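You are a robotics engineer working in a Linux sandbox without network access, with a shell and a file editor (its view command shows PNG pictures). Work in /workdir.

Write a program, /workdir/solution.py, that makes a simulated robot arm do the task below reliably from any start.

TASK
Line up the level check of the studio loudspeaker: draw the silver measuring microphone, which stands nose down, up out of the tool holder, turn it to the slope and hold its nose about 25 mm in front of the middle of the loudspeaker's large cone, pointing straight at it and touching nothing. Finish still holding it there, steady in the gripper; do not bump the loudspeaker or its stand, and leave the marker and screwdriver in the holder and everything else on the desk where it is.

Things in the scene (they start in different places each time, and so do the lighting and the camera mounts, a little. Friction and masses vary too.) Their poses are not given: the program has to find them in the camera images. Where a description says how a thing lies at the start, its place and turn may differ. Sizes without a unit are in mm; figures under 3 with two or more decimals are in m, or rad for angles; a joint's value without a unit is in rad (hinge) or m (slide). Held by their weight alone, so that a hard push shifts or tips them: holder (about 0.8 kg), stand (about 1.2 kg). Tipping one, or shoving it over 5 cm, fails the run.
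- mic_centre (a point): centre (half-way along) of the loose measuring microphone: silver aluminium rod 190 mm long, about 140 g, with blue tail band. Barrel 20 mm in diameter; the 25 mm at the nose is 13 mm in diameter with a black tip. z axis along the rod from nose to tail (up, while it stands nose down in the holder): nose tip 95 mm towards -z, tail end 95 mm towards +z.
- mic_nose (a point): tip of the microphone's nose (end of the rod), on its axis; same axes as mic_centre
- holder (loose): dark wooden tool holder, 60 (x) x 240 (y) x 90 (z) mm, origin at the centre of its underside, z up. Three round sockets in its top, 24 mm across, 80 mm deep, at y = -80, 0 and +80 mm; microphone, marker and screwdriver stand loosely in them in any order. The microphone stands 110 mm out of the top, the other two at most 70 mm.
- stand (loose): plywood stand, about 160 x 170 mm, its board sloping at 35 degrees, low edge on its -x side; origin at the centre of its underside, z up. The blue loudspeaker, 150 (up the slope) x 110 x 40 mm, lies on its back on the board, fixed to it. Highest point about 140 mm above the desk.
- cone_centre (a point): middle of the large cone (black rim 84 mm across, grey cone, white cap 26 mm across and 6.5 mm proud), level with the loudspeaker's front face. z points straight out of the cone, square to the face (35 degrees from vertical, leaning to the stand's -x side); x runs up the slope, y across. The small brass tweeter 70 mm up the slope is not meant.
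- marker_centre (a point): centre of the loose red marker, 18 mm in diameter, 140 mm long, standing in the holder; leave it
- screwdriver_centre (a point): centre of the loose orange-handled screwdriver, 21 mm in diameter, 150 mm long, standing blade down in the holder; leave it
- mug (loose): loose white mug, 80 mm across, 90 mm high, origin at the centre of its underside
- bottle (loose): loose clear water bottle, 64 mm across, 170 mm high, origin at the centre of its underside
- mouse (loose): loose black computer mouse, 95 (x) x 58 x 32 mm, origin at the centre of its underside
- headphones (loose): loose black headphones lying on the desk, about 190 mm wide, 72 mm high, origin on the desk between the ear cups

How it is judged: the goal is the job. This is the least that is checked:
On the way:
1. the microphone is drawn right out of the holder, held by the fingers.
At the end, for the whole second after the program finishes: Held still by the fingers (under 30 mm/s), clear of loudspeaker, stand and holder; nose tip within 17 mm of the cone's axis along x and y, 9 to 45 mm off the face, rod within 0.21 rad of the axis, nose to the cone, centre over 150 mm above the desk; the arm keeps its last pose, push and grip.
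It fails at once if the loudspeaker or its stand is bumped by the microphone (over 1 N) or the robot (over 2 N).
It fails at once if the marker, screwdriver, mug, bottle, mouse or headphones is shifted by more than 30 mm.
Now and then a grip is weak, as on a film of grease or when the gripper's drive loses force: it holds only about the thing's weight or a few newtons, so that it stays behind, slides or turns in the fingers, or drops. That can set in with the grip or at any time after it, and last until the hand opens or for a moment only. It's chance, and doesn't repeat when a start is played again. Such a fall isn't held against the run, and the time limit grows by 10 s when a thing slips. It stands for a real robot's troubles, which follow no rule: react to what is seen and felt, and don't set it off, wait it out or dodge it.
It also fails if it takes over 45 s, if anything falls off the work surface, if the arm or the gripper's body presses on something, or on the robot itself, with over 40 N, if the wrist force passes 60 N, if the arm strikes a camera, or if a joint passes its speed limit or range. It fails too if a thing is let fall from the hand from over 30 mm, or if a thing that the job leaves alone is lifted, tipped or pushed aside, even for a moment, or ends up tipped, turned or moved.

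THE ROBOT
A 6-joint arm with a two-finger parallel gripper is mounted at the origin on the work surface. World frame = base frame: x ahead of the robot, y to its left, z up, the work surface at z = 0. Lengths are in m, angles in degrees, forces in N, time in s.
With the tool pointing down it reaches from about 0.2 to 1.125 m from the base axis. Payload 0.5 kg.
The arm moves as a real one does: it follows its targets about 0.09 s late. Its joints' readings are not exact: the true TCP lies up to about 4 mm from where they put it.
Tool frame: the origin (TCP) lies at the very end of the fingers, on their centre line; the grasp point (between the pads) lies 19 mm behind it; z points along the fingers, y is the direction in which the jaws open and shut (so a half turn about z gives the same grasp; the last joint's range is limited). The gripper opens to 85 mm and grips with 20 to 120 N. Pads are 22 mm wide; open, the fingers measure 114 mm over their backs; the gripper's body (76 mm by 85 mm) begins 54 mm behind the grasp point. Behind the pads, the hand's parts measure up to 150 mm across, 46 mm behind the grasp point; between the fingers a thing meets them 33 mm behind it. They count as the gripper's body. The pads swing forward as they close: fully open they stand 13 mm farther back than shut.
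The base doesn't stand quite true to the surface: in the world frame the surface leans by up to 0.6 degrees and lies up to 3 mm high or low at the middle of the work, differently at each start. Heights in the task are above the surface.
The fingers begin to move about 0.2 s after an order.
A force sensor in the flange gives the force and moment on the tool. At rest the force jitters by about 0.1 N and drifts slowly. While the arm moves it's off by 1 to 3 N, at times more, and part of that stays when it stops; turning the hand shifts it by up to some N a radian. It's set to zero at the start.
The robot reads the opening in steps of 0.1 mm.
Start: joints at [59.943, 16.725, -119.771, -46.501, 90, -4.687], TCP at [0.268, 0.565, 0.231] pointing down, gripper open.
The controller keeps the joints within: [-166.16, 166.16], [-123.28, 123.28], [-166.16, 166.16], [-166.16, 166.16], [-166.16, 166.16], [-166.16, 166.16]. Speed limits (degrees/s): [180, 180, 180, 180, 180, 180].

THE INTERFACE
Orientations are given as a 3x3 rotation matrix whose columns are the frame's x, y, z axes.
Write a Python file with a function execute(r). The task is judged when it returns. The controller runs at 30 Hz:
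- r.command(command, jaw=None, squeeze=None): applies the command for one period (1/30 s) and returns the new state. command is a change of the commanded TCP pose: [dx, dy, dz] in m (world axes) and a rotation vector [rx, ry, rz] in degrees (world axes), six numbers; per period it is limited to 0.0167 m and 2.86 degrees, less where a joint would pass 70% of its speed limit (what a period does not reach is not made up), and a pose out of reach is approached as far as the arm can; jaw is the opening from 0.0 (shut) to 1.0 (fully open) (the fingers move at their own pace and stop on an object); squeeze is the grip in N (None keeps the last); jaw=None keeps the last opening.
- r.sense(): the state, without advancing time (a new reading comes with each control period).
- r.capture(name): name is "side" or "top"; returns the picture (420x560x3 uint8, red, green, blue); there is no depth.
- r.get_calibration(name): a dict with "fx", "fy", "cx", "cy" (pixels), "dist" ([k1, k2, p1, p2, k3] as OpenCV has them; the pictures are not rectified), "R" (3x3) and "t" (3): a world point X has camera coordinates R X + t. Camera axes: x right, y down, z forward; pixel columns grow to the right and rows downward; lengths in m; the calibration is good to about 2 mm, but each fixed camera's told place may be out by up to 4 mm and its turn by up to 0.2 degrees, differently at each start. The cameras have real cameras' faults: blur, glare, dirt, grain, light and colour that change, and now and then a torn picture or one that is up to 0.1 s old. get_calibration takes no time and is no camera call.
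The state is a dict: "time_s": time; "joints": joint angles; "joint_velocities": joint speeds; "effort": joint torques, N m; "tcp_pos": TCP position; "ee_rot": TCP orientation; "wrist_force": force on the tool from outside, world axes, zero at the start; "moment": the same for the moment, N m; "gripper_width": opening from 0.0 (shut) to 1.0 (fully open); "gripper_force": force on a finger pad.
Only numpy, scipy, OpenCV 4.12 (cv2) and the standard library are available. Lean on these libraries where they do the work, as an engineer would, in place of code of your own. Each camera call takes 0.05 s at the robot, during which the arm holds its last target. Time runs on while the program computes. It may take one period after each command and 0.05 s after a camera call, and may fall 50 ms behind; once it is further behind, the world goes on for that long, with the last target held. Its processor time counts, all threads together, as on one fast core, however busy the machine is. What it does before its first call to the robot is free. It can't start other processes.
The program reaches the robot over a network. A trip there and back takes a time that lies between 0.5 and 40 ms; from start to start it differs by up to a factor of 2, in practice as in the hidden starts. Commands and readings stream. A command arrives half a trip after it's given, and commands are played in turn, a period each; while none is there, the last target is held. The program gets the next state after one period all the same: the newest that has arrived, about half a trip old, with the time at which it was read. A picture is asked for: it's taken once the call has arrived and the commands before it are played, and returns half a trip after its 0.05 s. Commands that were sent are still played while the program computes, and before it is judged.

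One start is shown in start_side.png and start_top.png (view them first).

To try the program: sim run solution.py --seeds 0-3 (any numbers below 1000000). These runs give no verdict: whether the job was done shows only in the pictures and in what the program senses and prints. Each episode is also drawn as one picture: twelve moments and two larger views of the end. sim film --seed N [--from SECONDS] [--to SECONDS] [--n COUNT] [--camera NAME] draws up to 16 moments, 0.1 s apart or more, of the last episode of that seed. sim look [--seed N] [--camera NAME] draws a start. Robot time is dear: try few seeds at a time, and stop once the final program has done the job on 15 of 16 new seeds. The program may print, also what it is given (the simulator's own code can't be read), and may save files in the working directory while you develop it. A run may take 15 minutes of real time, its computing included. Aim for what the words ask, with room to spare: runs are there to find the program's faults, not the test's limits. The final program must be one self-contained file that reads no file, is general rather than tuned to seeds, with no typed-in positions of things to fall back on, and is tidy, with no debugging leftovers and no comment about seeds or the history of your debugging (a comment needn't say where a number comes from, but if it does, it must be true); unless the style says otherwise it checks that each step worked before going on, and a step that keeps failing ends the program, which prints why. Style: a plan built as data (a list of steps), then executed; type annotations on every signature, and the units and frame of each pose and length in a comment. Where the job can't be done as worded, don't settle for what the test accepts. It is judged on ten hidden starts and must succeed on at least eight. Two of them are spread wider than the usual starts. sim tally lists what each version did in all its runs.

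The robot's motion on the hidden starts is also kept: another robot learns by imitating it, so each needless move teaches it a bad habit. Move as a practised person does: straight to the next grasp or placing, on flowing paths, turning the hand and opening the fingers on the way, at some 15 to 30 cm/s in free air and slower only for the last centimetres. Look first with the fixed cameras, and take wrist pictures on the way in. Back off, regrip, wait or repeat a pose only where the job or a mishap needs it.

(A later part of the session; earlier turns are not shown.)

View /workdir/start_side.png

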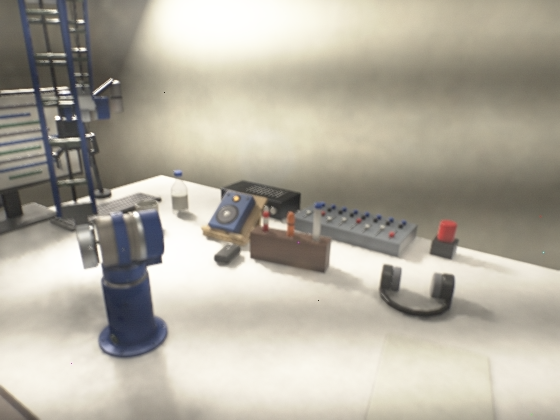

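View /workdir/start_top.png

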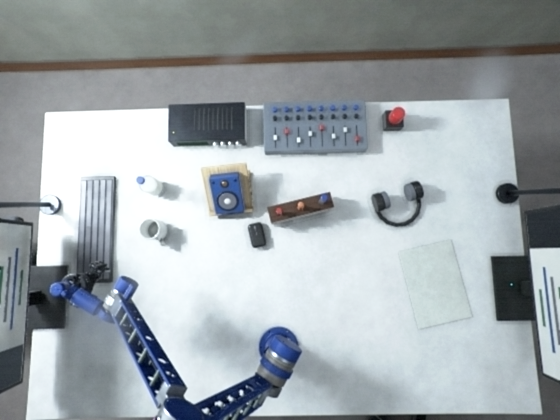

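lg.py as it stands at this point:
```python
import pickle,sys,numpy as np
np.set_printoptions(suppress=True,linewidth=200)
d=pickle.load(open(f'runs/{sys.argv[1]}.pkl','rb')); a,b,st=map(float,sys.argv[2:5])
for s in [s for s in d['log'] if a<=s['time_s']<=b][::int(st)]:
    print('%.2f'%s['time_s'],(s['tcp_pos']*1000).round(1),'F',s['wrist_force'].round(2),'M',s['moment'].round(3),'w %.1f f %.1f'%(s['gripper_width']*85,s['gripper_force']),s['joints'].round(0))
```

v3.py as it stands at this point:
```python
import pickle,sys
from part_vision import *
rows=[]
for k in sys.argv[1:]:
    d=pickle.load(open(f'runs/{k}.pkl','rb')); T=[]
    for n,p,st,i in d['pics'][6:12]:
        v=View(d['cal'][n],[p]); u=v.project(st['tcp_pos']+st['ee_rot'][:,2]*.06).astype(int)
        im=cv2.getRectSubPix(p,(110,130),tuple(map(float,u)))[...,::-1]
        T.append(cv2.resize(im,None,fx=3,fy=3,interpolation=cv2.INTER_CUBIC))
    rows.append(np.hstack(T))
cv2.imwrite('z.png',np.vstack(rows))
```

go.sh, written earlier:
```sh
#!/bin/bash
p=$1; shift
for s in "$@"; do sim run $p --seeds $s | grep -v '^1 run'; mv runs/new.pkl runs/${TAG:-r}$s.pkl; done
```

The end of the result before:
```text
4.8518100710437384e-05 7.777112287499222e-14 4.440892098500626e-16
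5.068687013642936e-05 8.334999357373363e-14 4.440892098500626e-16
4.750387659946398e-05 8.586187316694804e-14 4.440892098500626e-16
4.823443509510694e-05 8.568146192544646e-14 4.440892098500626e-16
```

```bash
cd /workdir; cat lib.py part_try.py rec.py > dev.py; TAG=b ./go.sh dev.py 0 1 6 14; sim tally; python3 lg.py b0 3 7 2; python3 v3.py b0 b1 b6 b14
```

View /workdir/z.png

```text
seed 0: ran (10.77 s, 0.19 s of it while the program computed)
  peaks (forces smoothed over 0.04 s; joint_speed as a share of its limit): {'wrist_N': 5.61, 'joint_speed': 0.31}
  printed:
    2.7823983362881712 -0.24538980531909269 0 -1.5707963267948966 [[  12.   26. -110.  -23.  101.   24.]
     [ -43.    5. -151.  -68.  132.   35.]]
    off [-0.     -0.0001  0.    ]
    off [-0.0019 -0.0057  0.    ]
    [-0.0008  0.0041 -0.0027] 0.018381498829039812
seed 0 drawn, picture: /workdir/pics/film_23_0.png
seed 1: ran (12.1 s, 0.19 s of it while the program computed)
  peaks (forces smoothed over 0.04 s; joint_speed as a share of its limit): {'wrist_N': 2.56, 'joint_speed': 0.28}
  printed:
    2.3845273232325757 0.23178951023931954 0 1.5707963267948966 [[ -21.   28. -109.  -26.   76.  -32.]
     [  34.   15. -143.  -80.   49.  -49.]]
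    off [-0.      0.0001  0.    ]
    off [-0.0025 -0.001   0.    ]
    [ 0.003   0.0003 -0.0009] 0.018488992974238876
seed 1 drawn, picture: /workdir/pics/film_24_1.png
seed 6: ran (10.67 s, 0.2 s of it while the program computed)
  peaks (forces smoothed over 0.04 s; joint_speed as a share of its limit): {'wrist_N': 2.63, 'joint_speed': 0.33}
  printed:
    4.3882418041718045 -0.11107790507977318 0 -1.0471975511965976 [[  21.   26. -111.  -24.  101.   25.]
     [ -38.   -4. -155.  -68.  120.   23.]]
    off [0. 0. 0.]
    off [-0.0016 -0.0011  0.    ]
    [-0.0013  0.0032 -0.0028] 0.018596487119437937
seed 6 drawn, picture: /workdir/pics/film_25_6.png
seed 14: ran (11.97 s, 0.2 s of it while the program computed)
  peaks (forces smoothed over 0.04 s; joint_speed as a share of its limit): {'wrist_N': 2.55, 'joint_speed': 0.31}
  printed:
    4.5500760105405735 0.20408326023931955 0 0.5235987755982988 [[ -18.   31. -102.  -21.   78.  -27.]
     [  12.   -3. -155.  -73.   77.  -22.]]
    off [ 0.     -0.0001  0.    ]
    off [-0.002  -0.0005  0.    ]
    [-0.0018 -0.0006 -0.003 ] 0.018488992974238876
seed 14 drawn, picture: /workdir/pics/film_26_14.png
version 1, grab.py: 2 runs, on seeds 0-1; peak wrist force 0 N, highest fall 0 mm, largest shift of a thing to be left alone 0 mm
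version 2, grab.py: 16 runs, on seeds 0-15; peak wrist force 0 N, highest fall 0 mm, largest shift of a thing to be left alone 0 mm
version 3, dev.py: 4 runs, on seeds 0-3; peak wrist force 7 N, highest fall 0 mm, largest shift of a thing to be left alone 10 mm
version 4, dev.py: 4 runs, on seeds 0-1,6,14; peak wrist force 6 N, highest fall 0 mm, largest shift of a thing to be left alone 1 mm
The program as it stands hasn't run.
3.01 [590.3 210.1 216.4] F [ 4.12 -9.68 -3.29] M [-0.373 -0.486 -0.001] w 55.0 f 0.0 [  11.   22. -107.  -17.  100.   24.]
3.08 [589.7 210.  203.3] F [ 5.86 -6.88 -3.18] M [-0.372 -0.491  0.013] w 55.0 f 0.0 [  11.   23. -108.  -18.  100.   24.]
3.14 [589.3 209.9 192.8] F [ 5.58 -8.36 -3.71] M [-0.394 -0.481  0.011] w 55.0 f 0.0 [  11.   24. -108.  -20.  100.   24.]
3.21 [589.5 209.9 184.4] F [ 5.46 -8.81 -3.62] M [-0.371 -0.487  0.009] w 55.0 f 0.0 [  11.   25. -109.  -21.  100.   24.]
3.27 [589.5 209.8 176.5] F [ 6.12 -8.06 -2.81] M [-0.366 -0.482  0.009] w 55.0 f 0.0 [  11.   25. -109.  -22.  100.   24.]
3.34 [589.3 209.8 168.9] F [ 5.97 -8.95 -4.07] M [-0.374 -0.49   0.003] w 55.0 f 0.0 [  11.   26. -110.  -22.  100.   24.]
3.41 [588.7 209.6 162.3] F [ 4.84 -8.37 -3.75] M [-0.392 -0.487  0.007] w 55.0 f 0.0 [  11.   26. -110.  -23.  100.   24.]
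3.48 [588.2 209.5 158.3] F [ 5.61 -7.75 -4.1 ] M [-0.366 -0.491  0.   ] w 55.0 f 0.0 [  11.   27. -110.  -23.  100.   24.]
3.54 [588.2 209.5 156.9] F [ 5.75 -7.89 -4.2 ] M [-0.372 -0.487  0.016] w 55.0 f 0.0 [  11.   27. -110.  -24.  100.   24.]
3.61 [588.4 209.5 156.9] F [ 5.48 -7.79 -3.89] M [-0.363 -0.47   0.022] w 55.0 f 0.0 [  11.   27. -110.  -24.  100.   24.]
3.67 [588.5 209.5 156.9] F [ 5.6  -7.77 -3.81] M [-0.358 -0.48   0.002] w 55.0 f 0.0 [  11.   27. -110.  -24.  100.   24.]
3.74 [588.5 209.5 156.9] F [ 5.48 -8.07 -3.73] M [-0.371 -0.488  0.014] w 55.0 f 0.0 [  11.   27. -110.  -24.  100.   24.]
3.81 [588.5 209.5 156.9] F [ 5.54 -8.03 -4.1 ] M [-0.367 -0.491  0.001] w 51.5 f 0.0 [  11.   27. -110.  -24.  100.   24.]
3.88 [588.5 209.5 156.9] F [ 5.73 -8.11 -3.79] M [-0.358 -0.504  0.005] w 41.8 f 0.0 [  11.   27. -110.  -24.  100.   24.]
3.94 [588.5 209.5 156.9] F [ 5.58 -7.86 -3.98] M [-0.361 -0.494  0.016] w 31.8 f 0.0 [  11.   27. -110.  -24.  100.   24.]
4.01 [588.5 209.5 156.9] F [ 5.83 -7.66 -3.67] M [-0.387 -0.478  0.019] w 21.9 f 0.0 [  11.   27. -110.  -24.  100.   24.]
4.08 [588.7 209.1 157. ] F [  5.24 -10.03   1.17] M [-0.791  0.038  0.21 ] w 18.4 f 59.2 [  11.   27. -110.  -24.  100.   24.]
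4.14 [588.6 209.1 157. ] F [  4.54 -10.36   1.51] M [-0.709  0.143  0.195] w 18.4 f 59.2 [  11.   27. -110.  -24.  100.   24.]
4.21 [587.9 209.1 157.7] F [ 6.37 -8.19 -5.72] M [-0.475 -0.665  0.003] w 18.4 f 58.5 [  11.   27. -110.  -24.  100.   23.]
4.28 [586.5 208.7 160.2] F [ 7.27 -8.81 -5.92] M [-0.599 -0.912  0.045] w 18.4 f 58.5 [  11.   26. -110.  -23.  100.   23.]
4.34 [586.1 208.5 165.4] F [ 5.39 -9.06 -7.28] M [-0.571 -0.761  0.04 ] w 18.4 f 58.6 [  11.   26. -110.  -23.  100.   23.]
4.41 [587.1 208.8 173.4] F [ 4.78 -6.96 -5.99] M [-0.414 -0.609  0.002] w 18.4 f 58.5 [  11.   25. -110.  -22.  100.   23.]
4.47 [588.6 208.9 182.6] F [ 5.19 -7.99 -6.55] M [-0.701 -0.316  0.115] w 18.4 f 58.7 [  11.   25. -109.  -21.  100.   23.]
4.54 [589.3 208.6 191.6] F [ 5.38 -8.   -6.54] M [-0.695 -0.36   0.095] w 18.4 f 58.7 [  11.   24. -109.  -20.  100.   23.]
4.61 [589.9 208.1 200.3] F [ 5.03 -7.75 -5.7 ] M [-0.479 -0.361  0.023] w 18.4 f 58.7 [  11.   23. -108.  -19.  100.   23.]
4.67 [590.6 207.4 209.2] F [ 6.07 -8.95 -5.53] M [-0.38  -0.628 -0.01 ] w 18.4 f 58.6 [  11.   23. -108.  -18.  100.   23.]
4.74 [590.5 206.6 217.5] F [ 6.07 -8.99 -5.23] M [-0.421 -0.594  0.015] w 18.4 f 58.6 [  11.   22. -108.  -17.  100.   23.]
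4.81 [590.5 206.2 225.3] F [ 5.63 -8.93 -5.72] M [-0.409 -0.607  0.006] w 18.4 f 58.6 [  11.   21. -107.  -16.  100.   23.]
4.88 [590.5 205.9 232.8] F [ 5.9  -8.69 -5.86] M [-0.394 -0.624  0.004] w 18.4 f 58.6 [  11.   21. -107.  -16.  100.   23.]
4.94 [590.3 205.7 240.7] F [ 6.54 -7.86 -5.33] M [-0.411 -0.626 -0.003] w 18.4 f 58.6 [  11.   20. -106.  -15.  100.   23.]
5.01 [590.  205.6 250.4] F [ 6.67 -8.58 -6.3 ] M [-0.392 -0.63   0.012] w 18.4 f 58.6 [  11.   20. -106.  -13.  100.   23.]
5.08 [589.7 206.6 262.9] F [ 5.68 -8.9  -7.89] M [-0.421 -0.63   0.   ] w 18.4 f 58.5 [  11.   19. -105.  -12.  100.   23.]
5.14 [589.6 207.9 278.7] F [ 3.35 -8.94 -9.44] M [-0.422 -0.643 -0.023] w 18.4 f 58.5 [  11.   18. -104.  -10.  100.   23.]
5.21 [589.9 208.1 297.2] F [ 6.3  -8.02 -6.65] M [-0.276 -0.625 -0.05 ] w 18.4 f 58.5 [  11.   17. -103.   -8.  100.   23.]
5.28 [589.3 204.9 316. ] F [ 6.99 -8.51 -5.33] M [-0.326 -0.677 -0.049] w 18.4 f 58.6 [  11.   16. -102.   -6.  101.   23.]
5.34 [584.8 198.  331.8] F [ 6.74 -6.89 -4.87] M [-0.329 -0.649 -0.057] w 18.4 f 58.6 [  10.   14. -102.   -5.  101.   24.]
5.41 [578.7 187.1 345.6] F [ 6.3  -5.37 -5.97] M [-0.328 -0.651 -0.07 ] w 18.4 f 58.5 [   9.   13. -103.   -5.  102.   24.]
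5.47 [569.5 171.8 356.6] F [ 6.42 -7.88 -4.07] M [-0.415 -0.581 -0.073] w 18.4 f 58.6 [   7.   10. -104.   -5.  103.   24.]
5.54 [559.  153.7 364.7] F [ 6.58 -7.92 -2.37] M [-0.497 -0.543 -0.077] w 18.4 f 58.6 [   5.    8. -106.   -6.  104.   25.]
5.61 [547.1 134.5 369.9] F [ 6.67 -8.58 -3.53] M [-0.578 -0.467 -0.089] w 18.4 f 58.6 [   3.    5. -109.   -8.  105.   26.]
5.67 [534.8 115.7 372.7] F [ 7.22 -9.87 -2.81] M [-0.664 -0.407 -0.09 ] w 18.4 f 58.6 [   0.    3. -112.  -10.  107.   26.]
5.74 [522.8  98.1 373.8] F [  7.07 -11.48  -2.32] M [-0.697 -0.353 -0.113] w 18.4 f 58.6 [  -2.    1. -115.  -13.  108.   27.]
5.81 [511.1  81.6 373.8] F [  7.36 -11.35  -2.95] M [-0.729 -0.298 -0.135] w 18.4 f 58.6 [  -5.   -2. -118.  -15.  110.   28.]
5.88 [499.8  66.1 372.9] F [  6.82 -12.55  -2.67] M [-0.775 -0.25  -0.173] w 18.4 f 58.6 [  -7.   -4. -120.  -18.  111.   29.]
5.94 [488.6  51.2 371.4] F [  7.84 -11.49  -2.61] M [-0.82  -0.204 -0.181] w 18.4 f 58.6 [ -10.   -5. -123.  -20.  113.   30.]
6.01 [477.5  36.8 369.3] F [  6.36 -10.87  -2.21] M [-0.804 -0.119 -0.22 ] w 18.4 f 58.6 [ -13.   -7. -126.  -23.  115.   31.]
6.08 [466.5  22.7 366.7] F [  5.63 -10.86  -2.82] M [-0.833 -0.049 -0.242] w 18.4 f 58.6 [ -15.   -9. -128.  -25.  117.   31.]
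6.14 [455.6   8.8 363.8] F [  4.49 -12.08  -2.63] M [-0.843  0.006 -0.26 ] w 18.4 f 58.6 [ -18.  -11. -131.  -27.  118.   32.]
6.21 [444.7  -5.1 360.3] F [  3.81 -14.06  -2.43] M [-0.886  0.085 -0.285] w 18.4 f 58.6 [ -21.  -12. -133.  -30.  120.   33.]
6.28 [433.9 -19.3 356.3] F [  3.25 -13.6   -2.84] M [-0.835  0.125 -0.291] w 18.4 f 58.6 [ -25.  -13. -136.  -32.  122.   33.]
6.34 [423.2 -34.  351.5] F [  3.58 -14.33  -2.09] M [-0.843  0.211 -0.323] w 18.4 f 58.7 [ -28.  -14. -138.  -34.  124.   34.]
6.41 [412.6 -49.6 345.7] F [  3.76 -14.12  -3.12] M [-0.814  0.29  -0.332] w 18.4 f 58.7 [ -32.  -15. -141.  -36.  126.   34.]
6.47 [402.8 -65.7 338.1] F [  3.23 -14.2   -2.08] M [-0.778  0.284 -0.372] w 18.4 f 58.6 [ -35.  -16. -143.  -38.  127.   33.]
6.54 [394.1 -82.  328.7] F [  1.41 -16.59  -2.94] M [-0.853  0.467 -0.362] w 18.4 f 58.7 [ -39.  -15. -144.  -40.  129.   32.]
6.61 [387.8 -97.1 318.7] F [  1.72 -15.71  -3.14] M [-0.845  0.507 -0.391] w 18.4 f 58.7 [ -42.  -15. -146.  -42.  130.   31.]
6.67 [ 384.6 -109.8  307.6] F [  2.65 -16.4   -2.33] M [-0.878  0.556 -0.405] w 18.4 f 58.7 [ -44.  -13. -147.  -44.  131.   31.]
6.74 [ 384.6 -118.8  295.8] F [  2.19 -16.37  -2.54] M [-0.859  0.559 -0.427] w 18.4 f 58.6 [ -46.  -11. -148.  -47.  131.   30.]
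6.81 [ 386.6 -123.3  284.6] F [  3.47 -16.9   -4.03] M [-0.896  0.542 -0.454] w 18.4 f 58.6 [ -46.   -9. -149.  -50.  132.   30.]
6.88 [ 389.4 -124.7  275.5] F [  3.74 -15.61  -2.66] M [-0.82   0.534 -0.409] w 18.4 f 58.6 [ -46.   -7. -149.  -53.  132.   31.]
6.94 [ 391.7 -125.3  269.4] F [  3.29 -15.29  -3.41] M [-0.831  0.514 -0.45 ] w 18.4 f 58.6 [ -46.   -6. -150.  -54.  132.   31.]
```

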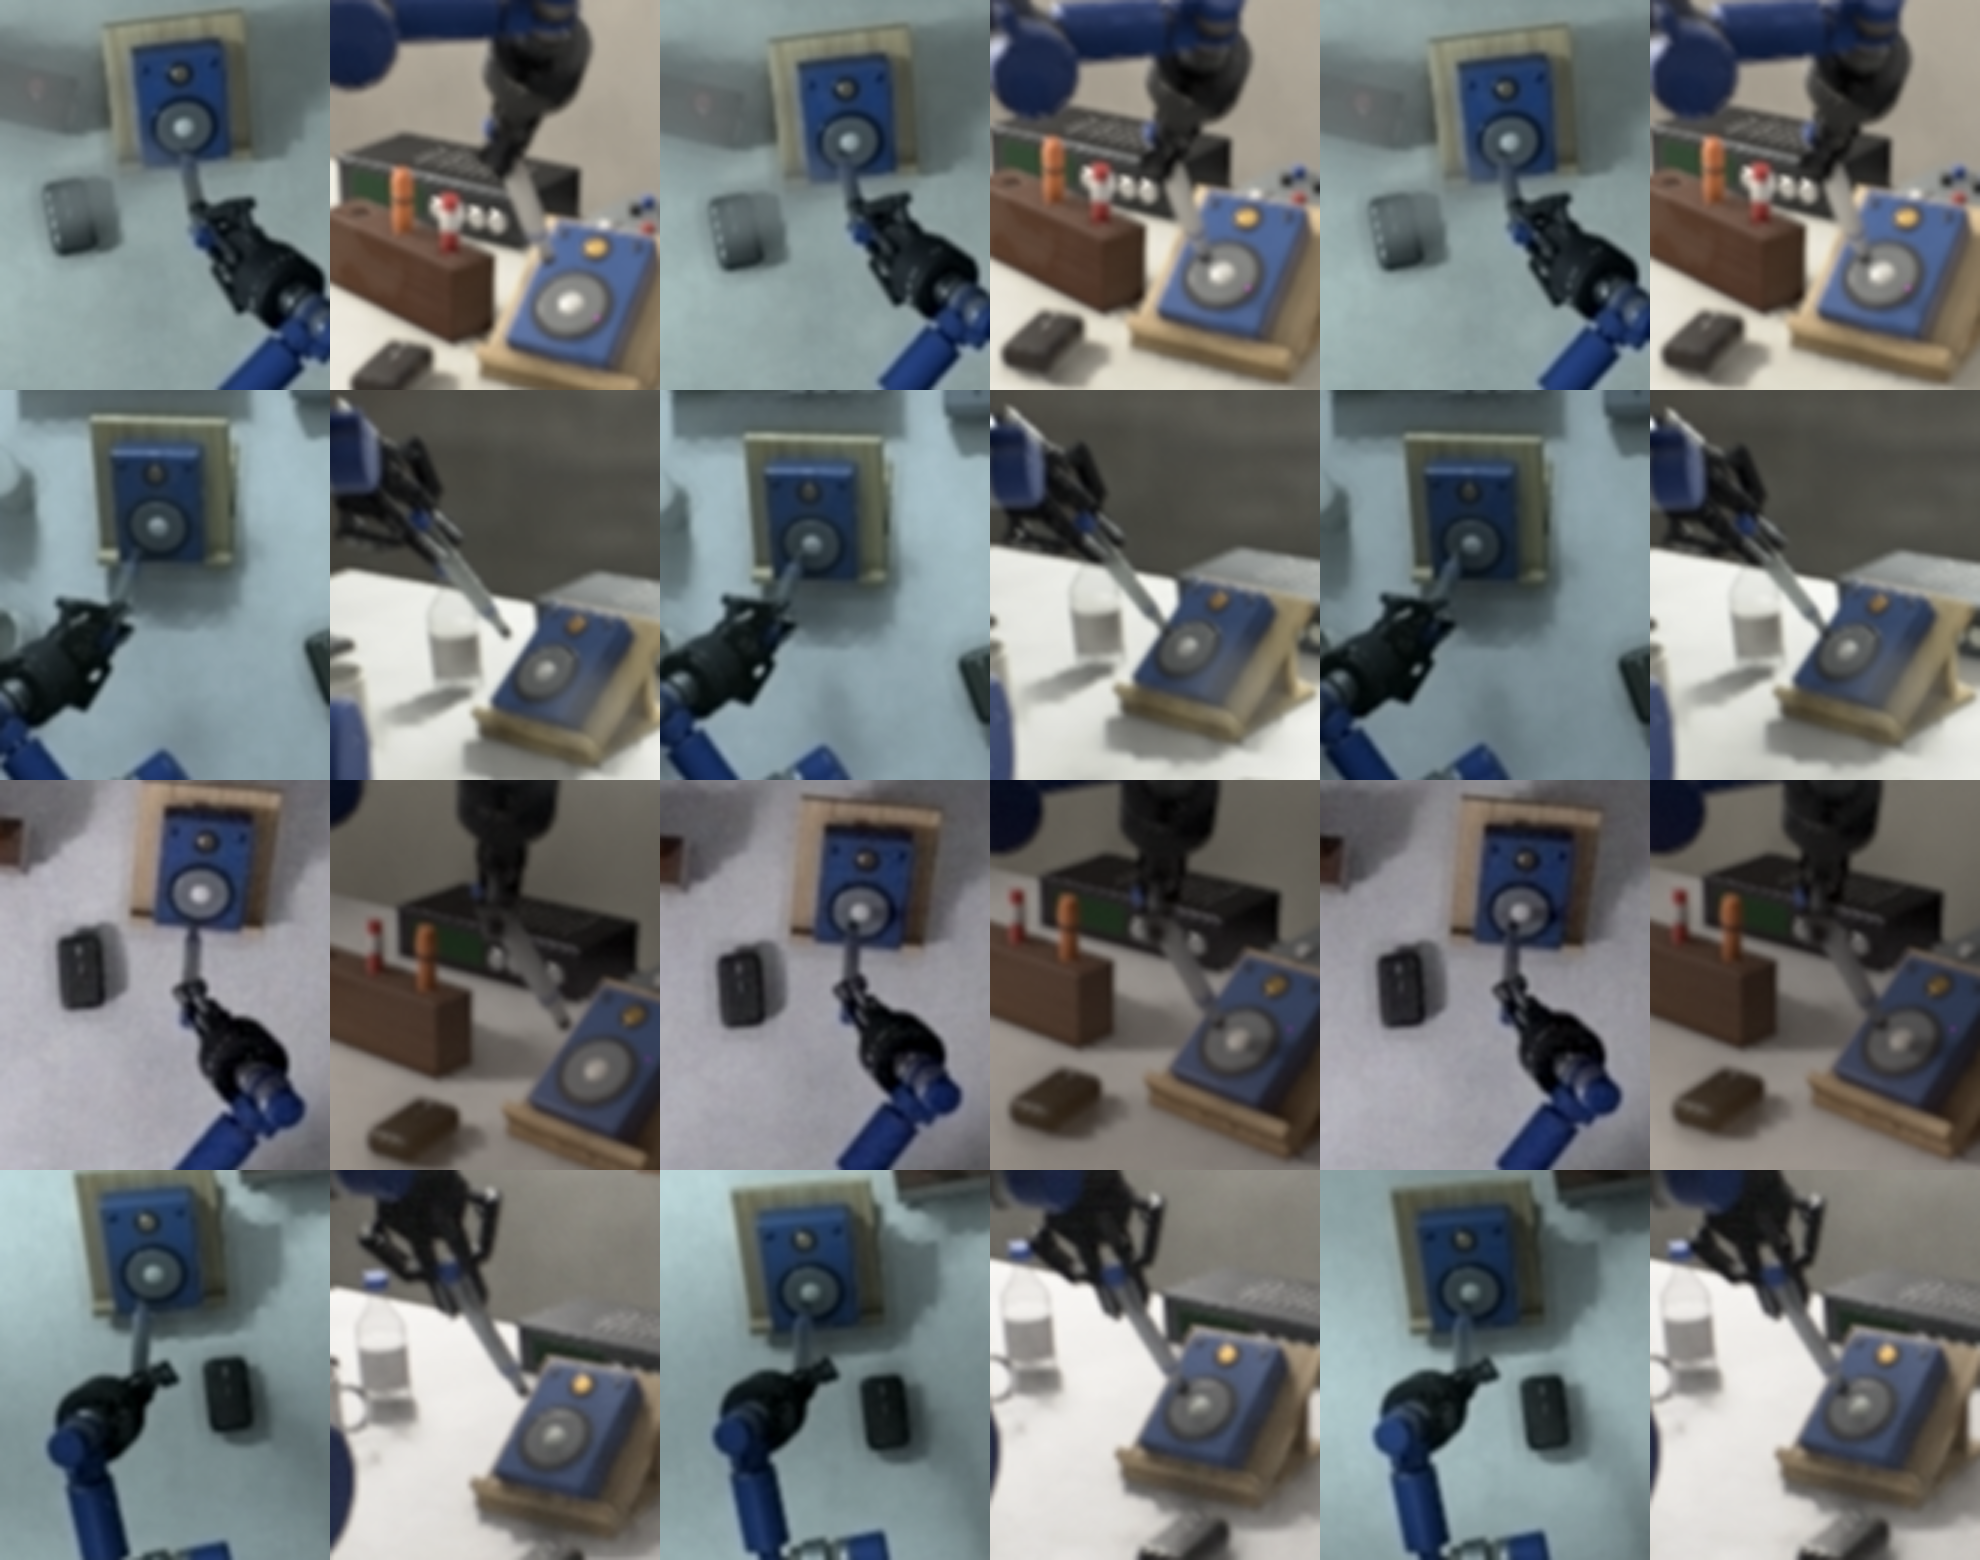

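```bash
cd /workdir; TAG=b ./go.sh dev.py 20 21 22 23 24 25 26 27 28 29 | grep -v -e printed -e drawn -e 'off' ; cat > gr.py <<'E'
import pickle,sys
for k in sys.argv[1:]:
    L=pickle.load(open(f'runs/{k}.pkl','rb'))['log']; o=[];last=None
    for s in L:
        c=(s['gripper_width']*85,s['gripper_force'])
        if c[0]<21 and (last is None or abs(c[0]-last[0])>.35 or abs(c[1]-last[1])>6): o.append('%.2f:w%.1f/f%.0f'%(s['time_s'],*c)); last=c
    print(k,*o)
E
python3 gr.py b0 b1 b6 b14 b2{0..9}; python3 v3.py b2{0..4}; cp z.png z1.png; python3 v3.py b2{5..9}; sim tally | tail -2
```

View /workdir/z1.png

View /workdir/z.png

```text
seed 20: ran (11.74 s, 0.21 s of it while the program computed)
  peaks (forces smoothed over 0.04 s; joint_speed as a share of its limit): {'wrist_N': 3.57, 'joint_speed': 0.42}
    4.4578362668023015 0.01801242007977318 0 -0.5235987755982988 [[ -25.   19. -122.  -28.   79.  -24.]
     [   2.   -2. -153.  -71.  105.   16.]]
    [-0.0024  0.0016 -0.0032] 0.018488992974238876
seed 21: ran (10.92 s, 0.19 s of it while the program computed)
  peaks (forces smoothed over 0.04 s; joint_speed as a share of its limit): {'wrist_N': 5.29, 'joint_speed': 0.33}
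    5.620106410323833 -0.21008263523931955 0 0.0 [[   4.   30. -103.  -19.   97.   15.]
     [ -20.   -8. -156.  -67.   91.   -8.]]
    [-0.0016  0.0025 -0.0028] 0.018596487119437937
seed 22: ran (12.06 s, 0.22 s of it while the program computed)
  peaks (forces smoothed over 0.04 s; joint_speed as a share of its limit): {'wrist_N': 2.14, 'joint_speed': 0.7}
    2.7179397067693225 0.071398335 0 -1.5707963267948966 [[ -16.   30. -103.  -19.   81.  -19.]
     [  -3.   19. -153. -112.  122.   78.]]
    [ 0.0057 -0.0054  0.0033] 0.01902646370023419
seed 23: ran (11.0 s, 0.2 s of it while the program computed)
  peaks (forces smoothed over 0.04 s; joint_speed as a share of its limit): {'wrist_N': 3.13, 'joint_speed': 0.27}
    3.003833132662195 -0.20357788523931955 0 -1.5707963267948966 [[  16.   23. -116.  -27.  101.   26.]
     [ -47.   10. -150.  -82.  131.   48.]]
    [ 0.0024  0.0007 -0.0006] 0.018488992974238876
seed 24: ran (13.05 s, 0.22 s of it while the program computed)
  peaks (forces smoothed over 0.04 s; joint_speed as a share of its limit): {'wrist_N': 2.11, 'joint_speed': 0.25}
    2.6364496990987543 0.008605624999999999 0 1.5707963267948966 [[ -32.   28. -107.  -24.   77.  -30.]
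     [  38.   17. -131.  -57.   48.  -30.]]
    [-0.0001 -0.0033 -0.0041] 0.018488992974238876
seed 25: ran (10.94 s, 0.22 s of it while the program computed)
  peaks (forces smoothed over 0.04 s; joint_speed as a share of its limit): {'wrist_N': 4.17, 'joint_speed': 0.37}
    2.732480121450739 -0.07581567007977318 0 -1.5707963267948966 [[  21.   26. -111.  -24.  100.   23.]
     [ -58.   -3. -148.  -42.  130.   11.]]
    [ 0.0004  0.0043 -0.0022] 0.018488992974238876
seed 26: ran (10.94 s, 0.21 s of it while the program computed)
  peaks (forces smoothed over 0.04 s; joint_speed as a share of its limit): {'wrist_N': 2.44, 'joint_speed': 0.64}
    3.0669252676753205 3.2264920736695664 3.141592653589793 -1.5707963267948966 [[  21.   33. -122.  -89.   83.   15.]
     [ -42.   10. -155.  -91.  130. -125.]]
    [ 0.0022  0.0007 -0.0006] 0.018059016393442623
seed 27: ran (12.84 s, 0.21 s of it while the program computed)
  peaks (forces smoothed over 0.04 s; joint_speed as a share of its limit): {'wrist_N': 2.53, 'joint_speed': 0.25}
    2.8627327282811326 -0.08348014507977318 0 1.5707963267948966 [[ -32.   27. -109.  -23.   79.  -25.]
     [  38.   18. -131.  -62.   48.  -36.]]
    [ 0.0022 -0.0007 -0.0026] 0.018488992974238876
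seed 28: ran (11.12 s, 0.19 s of it while the program computed)
  peaks (forces smoothed over 0.04 s; joint_speed as a share of its limit): {'wrist_N': 2.91, 'joint_speed': 0.38}
    2.6790882667533777 -0.23779201023931953 0 -1.5707963267948966 [[   5.   29. -105.  -20.   98.   17.]
     [ -58.   -7. -150.  -36.  129.    5.]]
    [ 0.0002  0.0041 -0.002 ] 0.018488992974238876
seed 29: ran (10.83 s, 0.2 s of it while the program computed)
  peaks (forces smoothed over 0.04 s; joint_speed as a share of its limit): {'wrist_N': 3.57, 'joint_speed': 0.37}
    2.9139531054403047 -0.12348586515954633 0 -1.5707963267948966 [[  14.   19. -123.  -28.   99.   19.]
     [ -43.    9. -151.  -80.  131.   46.]]
    [-0.0006  0.0033 -0.0028] 0.018596487119437937
b0 4.04:w18.4/f59
b1 5.22:w20.6/f1 5.25:w18.5/f58
b6 3.83:w18.6/f56
b14 5.31:w18.6/f53
b20 5.17:w18.6/f53
b21 4.38:w18.6/f55
b22 5.19:w18.6/f56 5.49:w18.8/f46 5.53:w19.0/f36
b23 3.96:w18.6/f55
b24 5.64:w18.6/f54
b25 3.84:w18.7/f52 3.88:w18.6/f59
b26 4.01:w18.1/f62
b27 5.53:w18.5/f58
b28 4.32:w18.6/f55
b29 3.92:w18.6/f56
version 4, dev.py: 14 runs, on seeds 0-1,6,14,20-29; peak wrist force 6 N, highest fall 0 mm, largest shift of a thing to be left alone 2 mm
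The program as it stands hasn't run.
```

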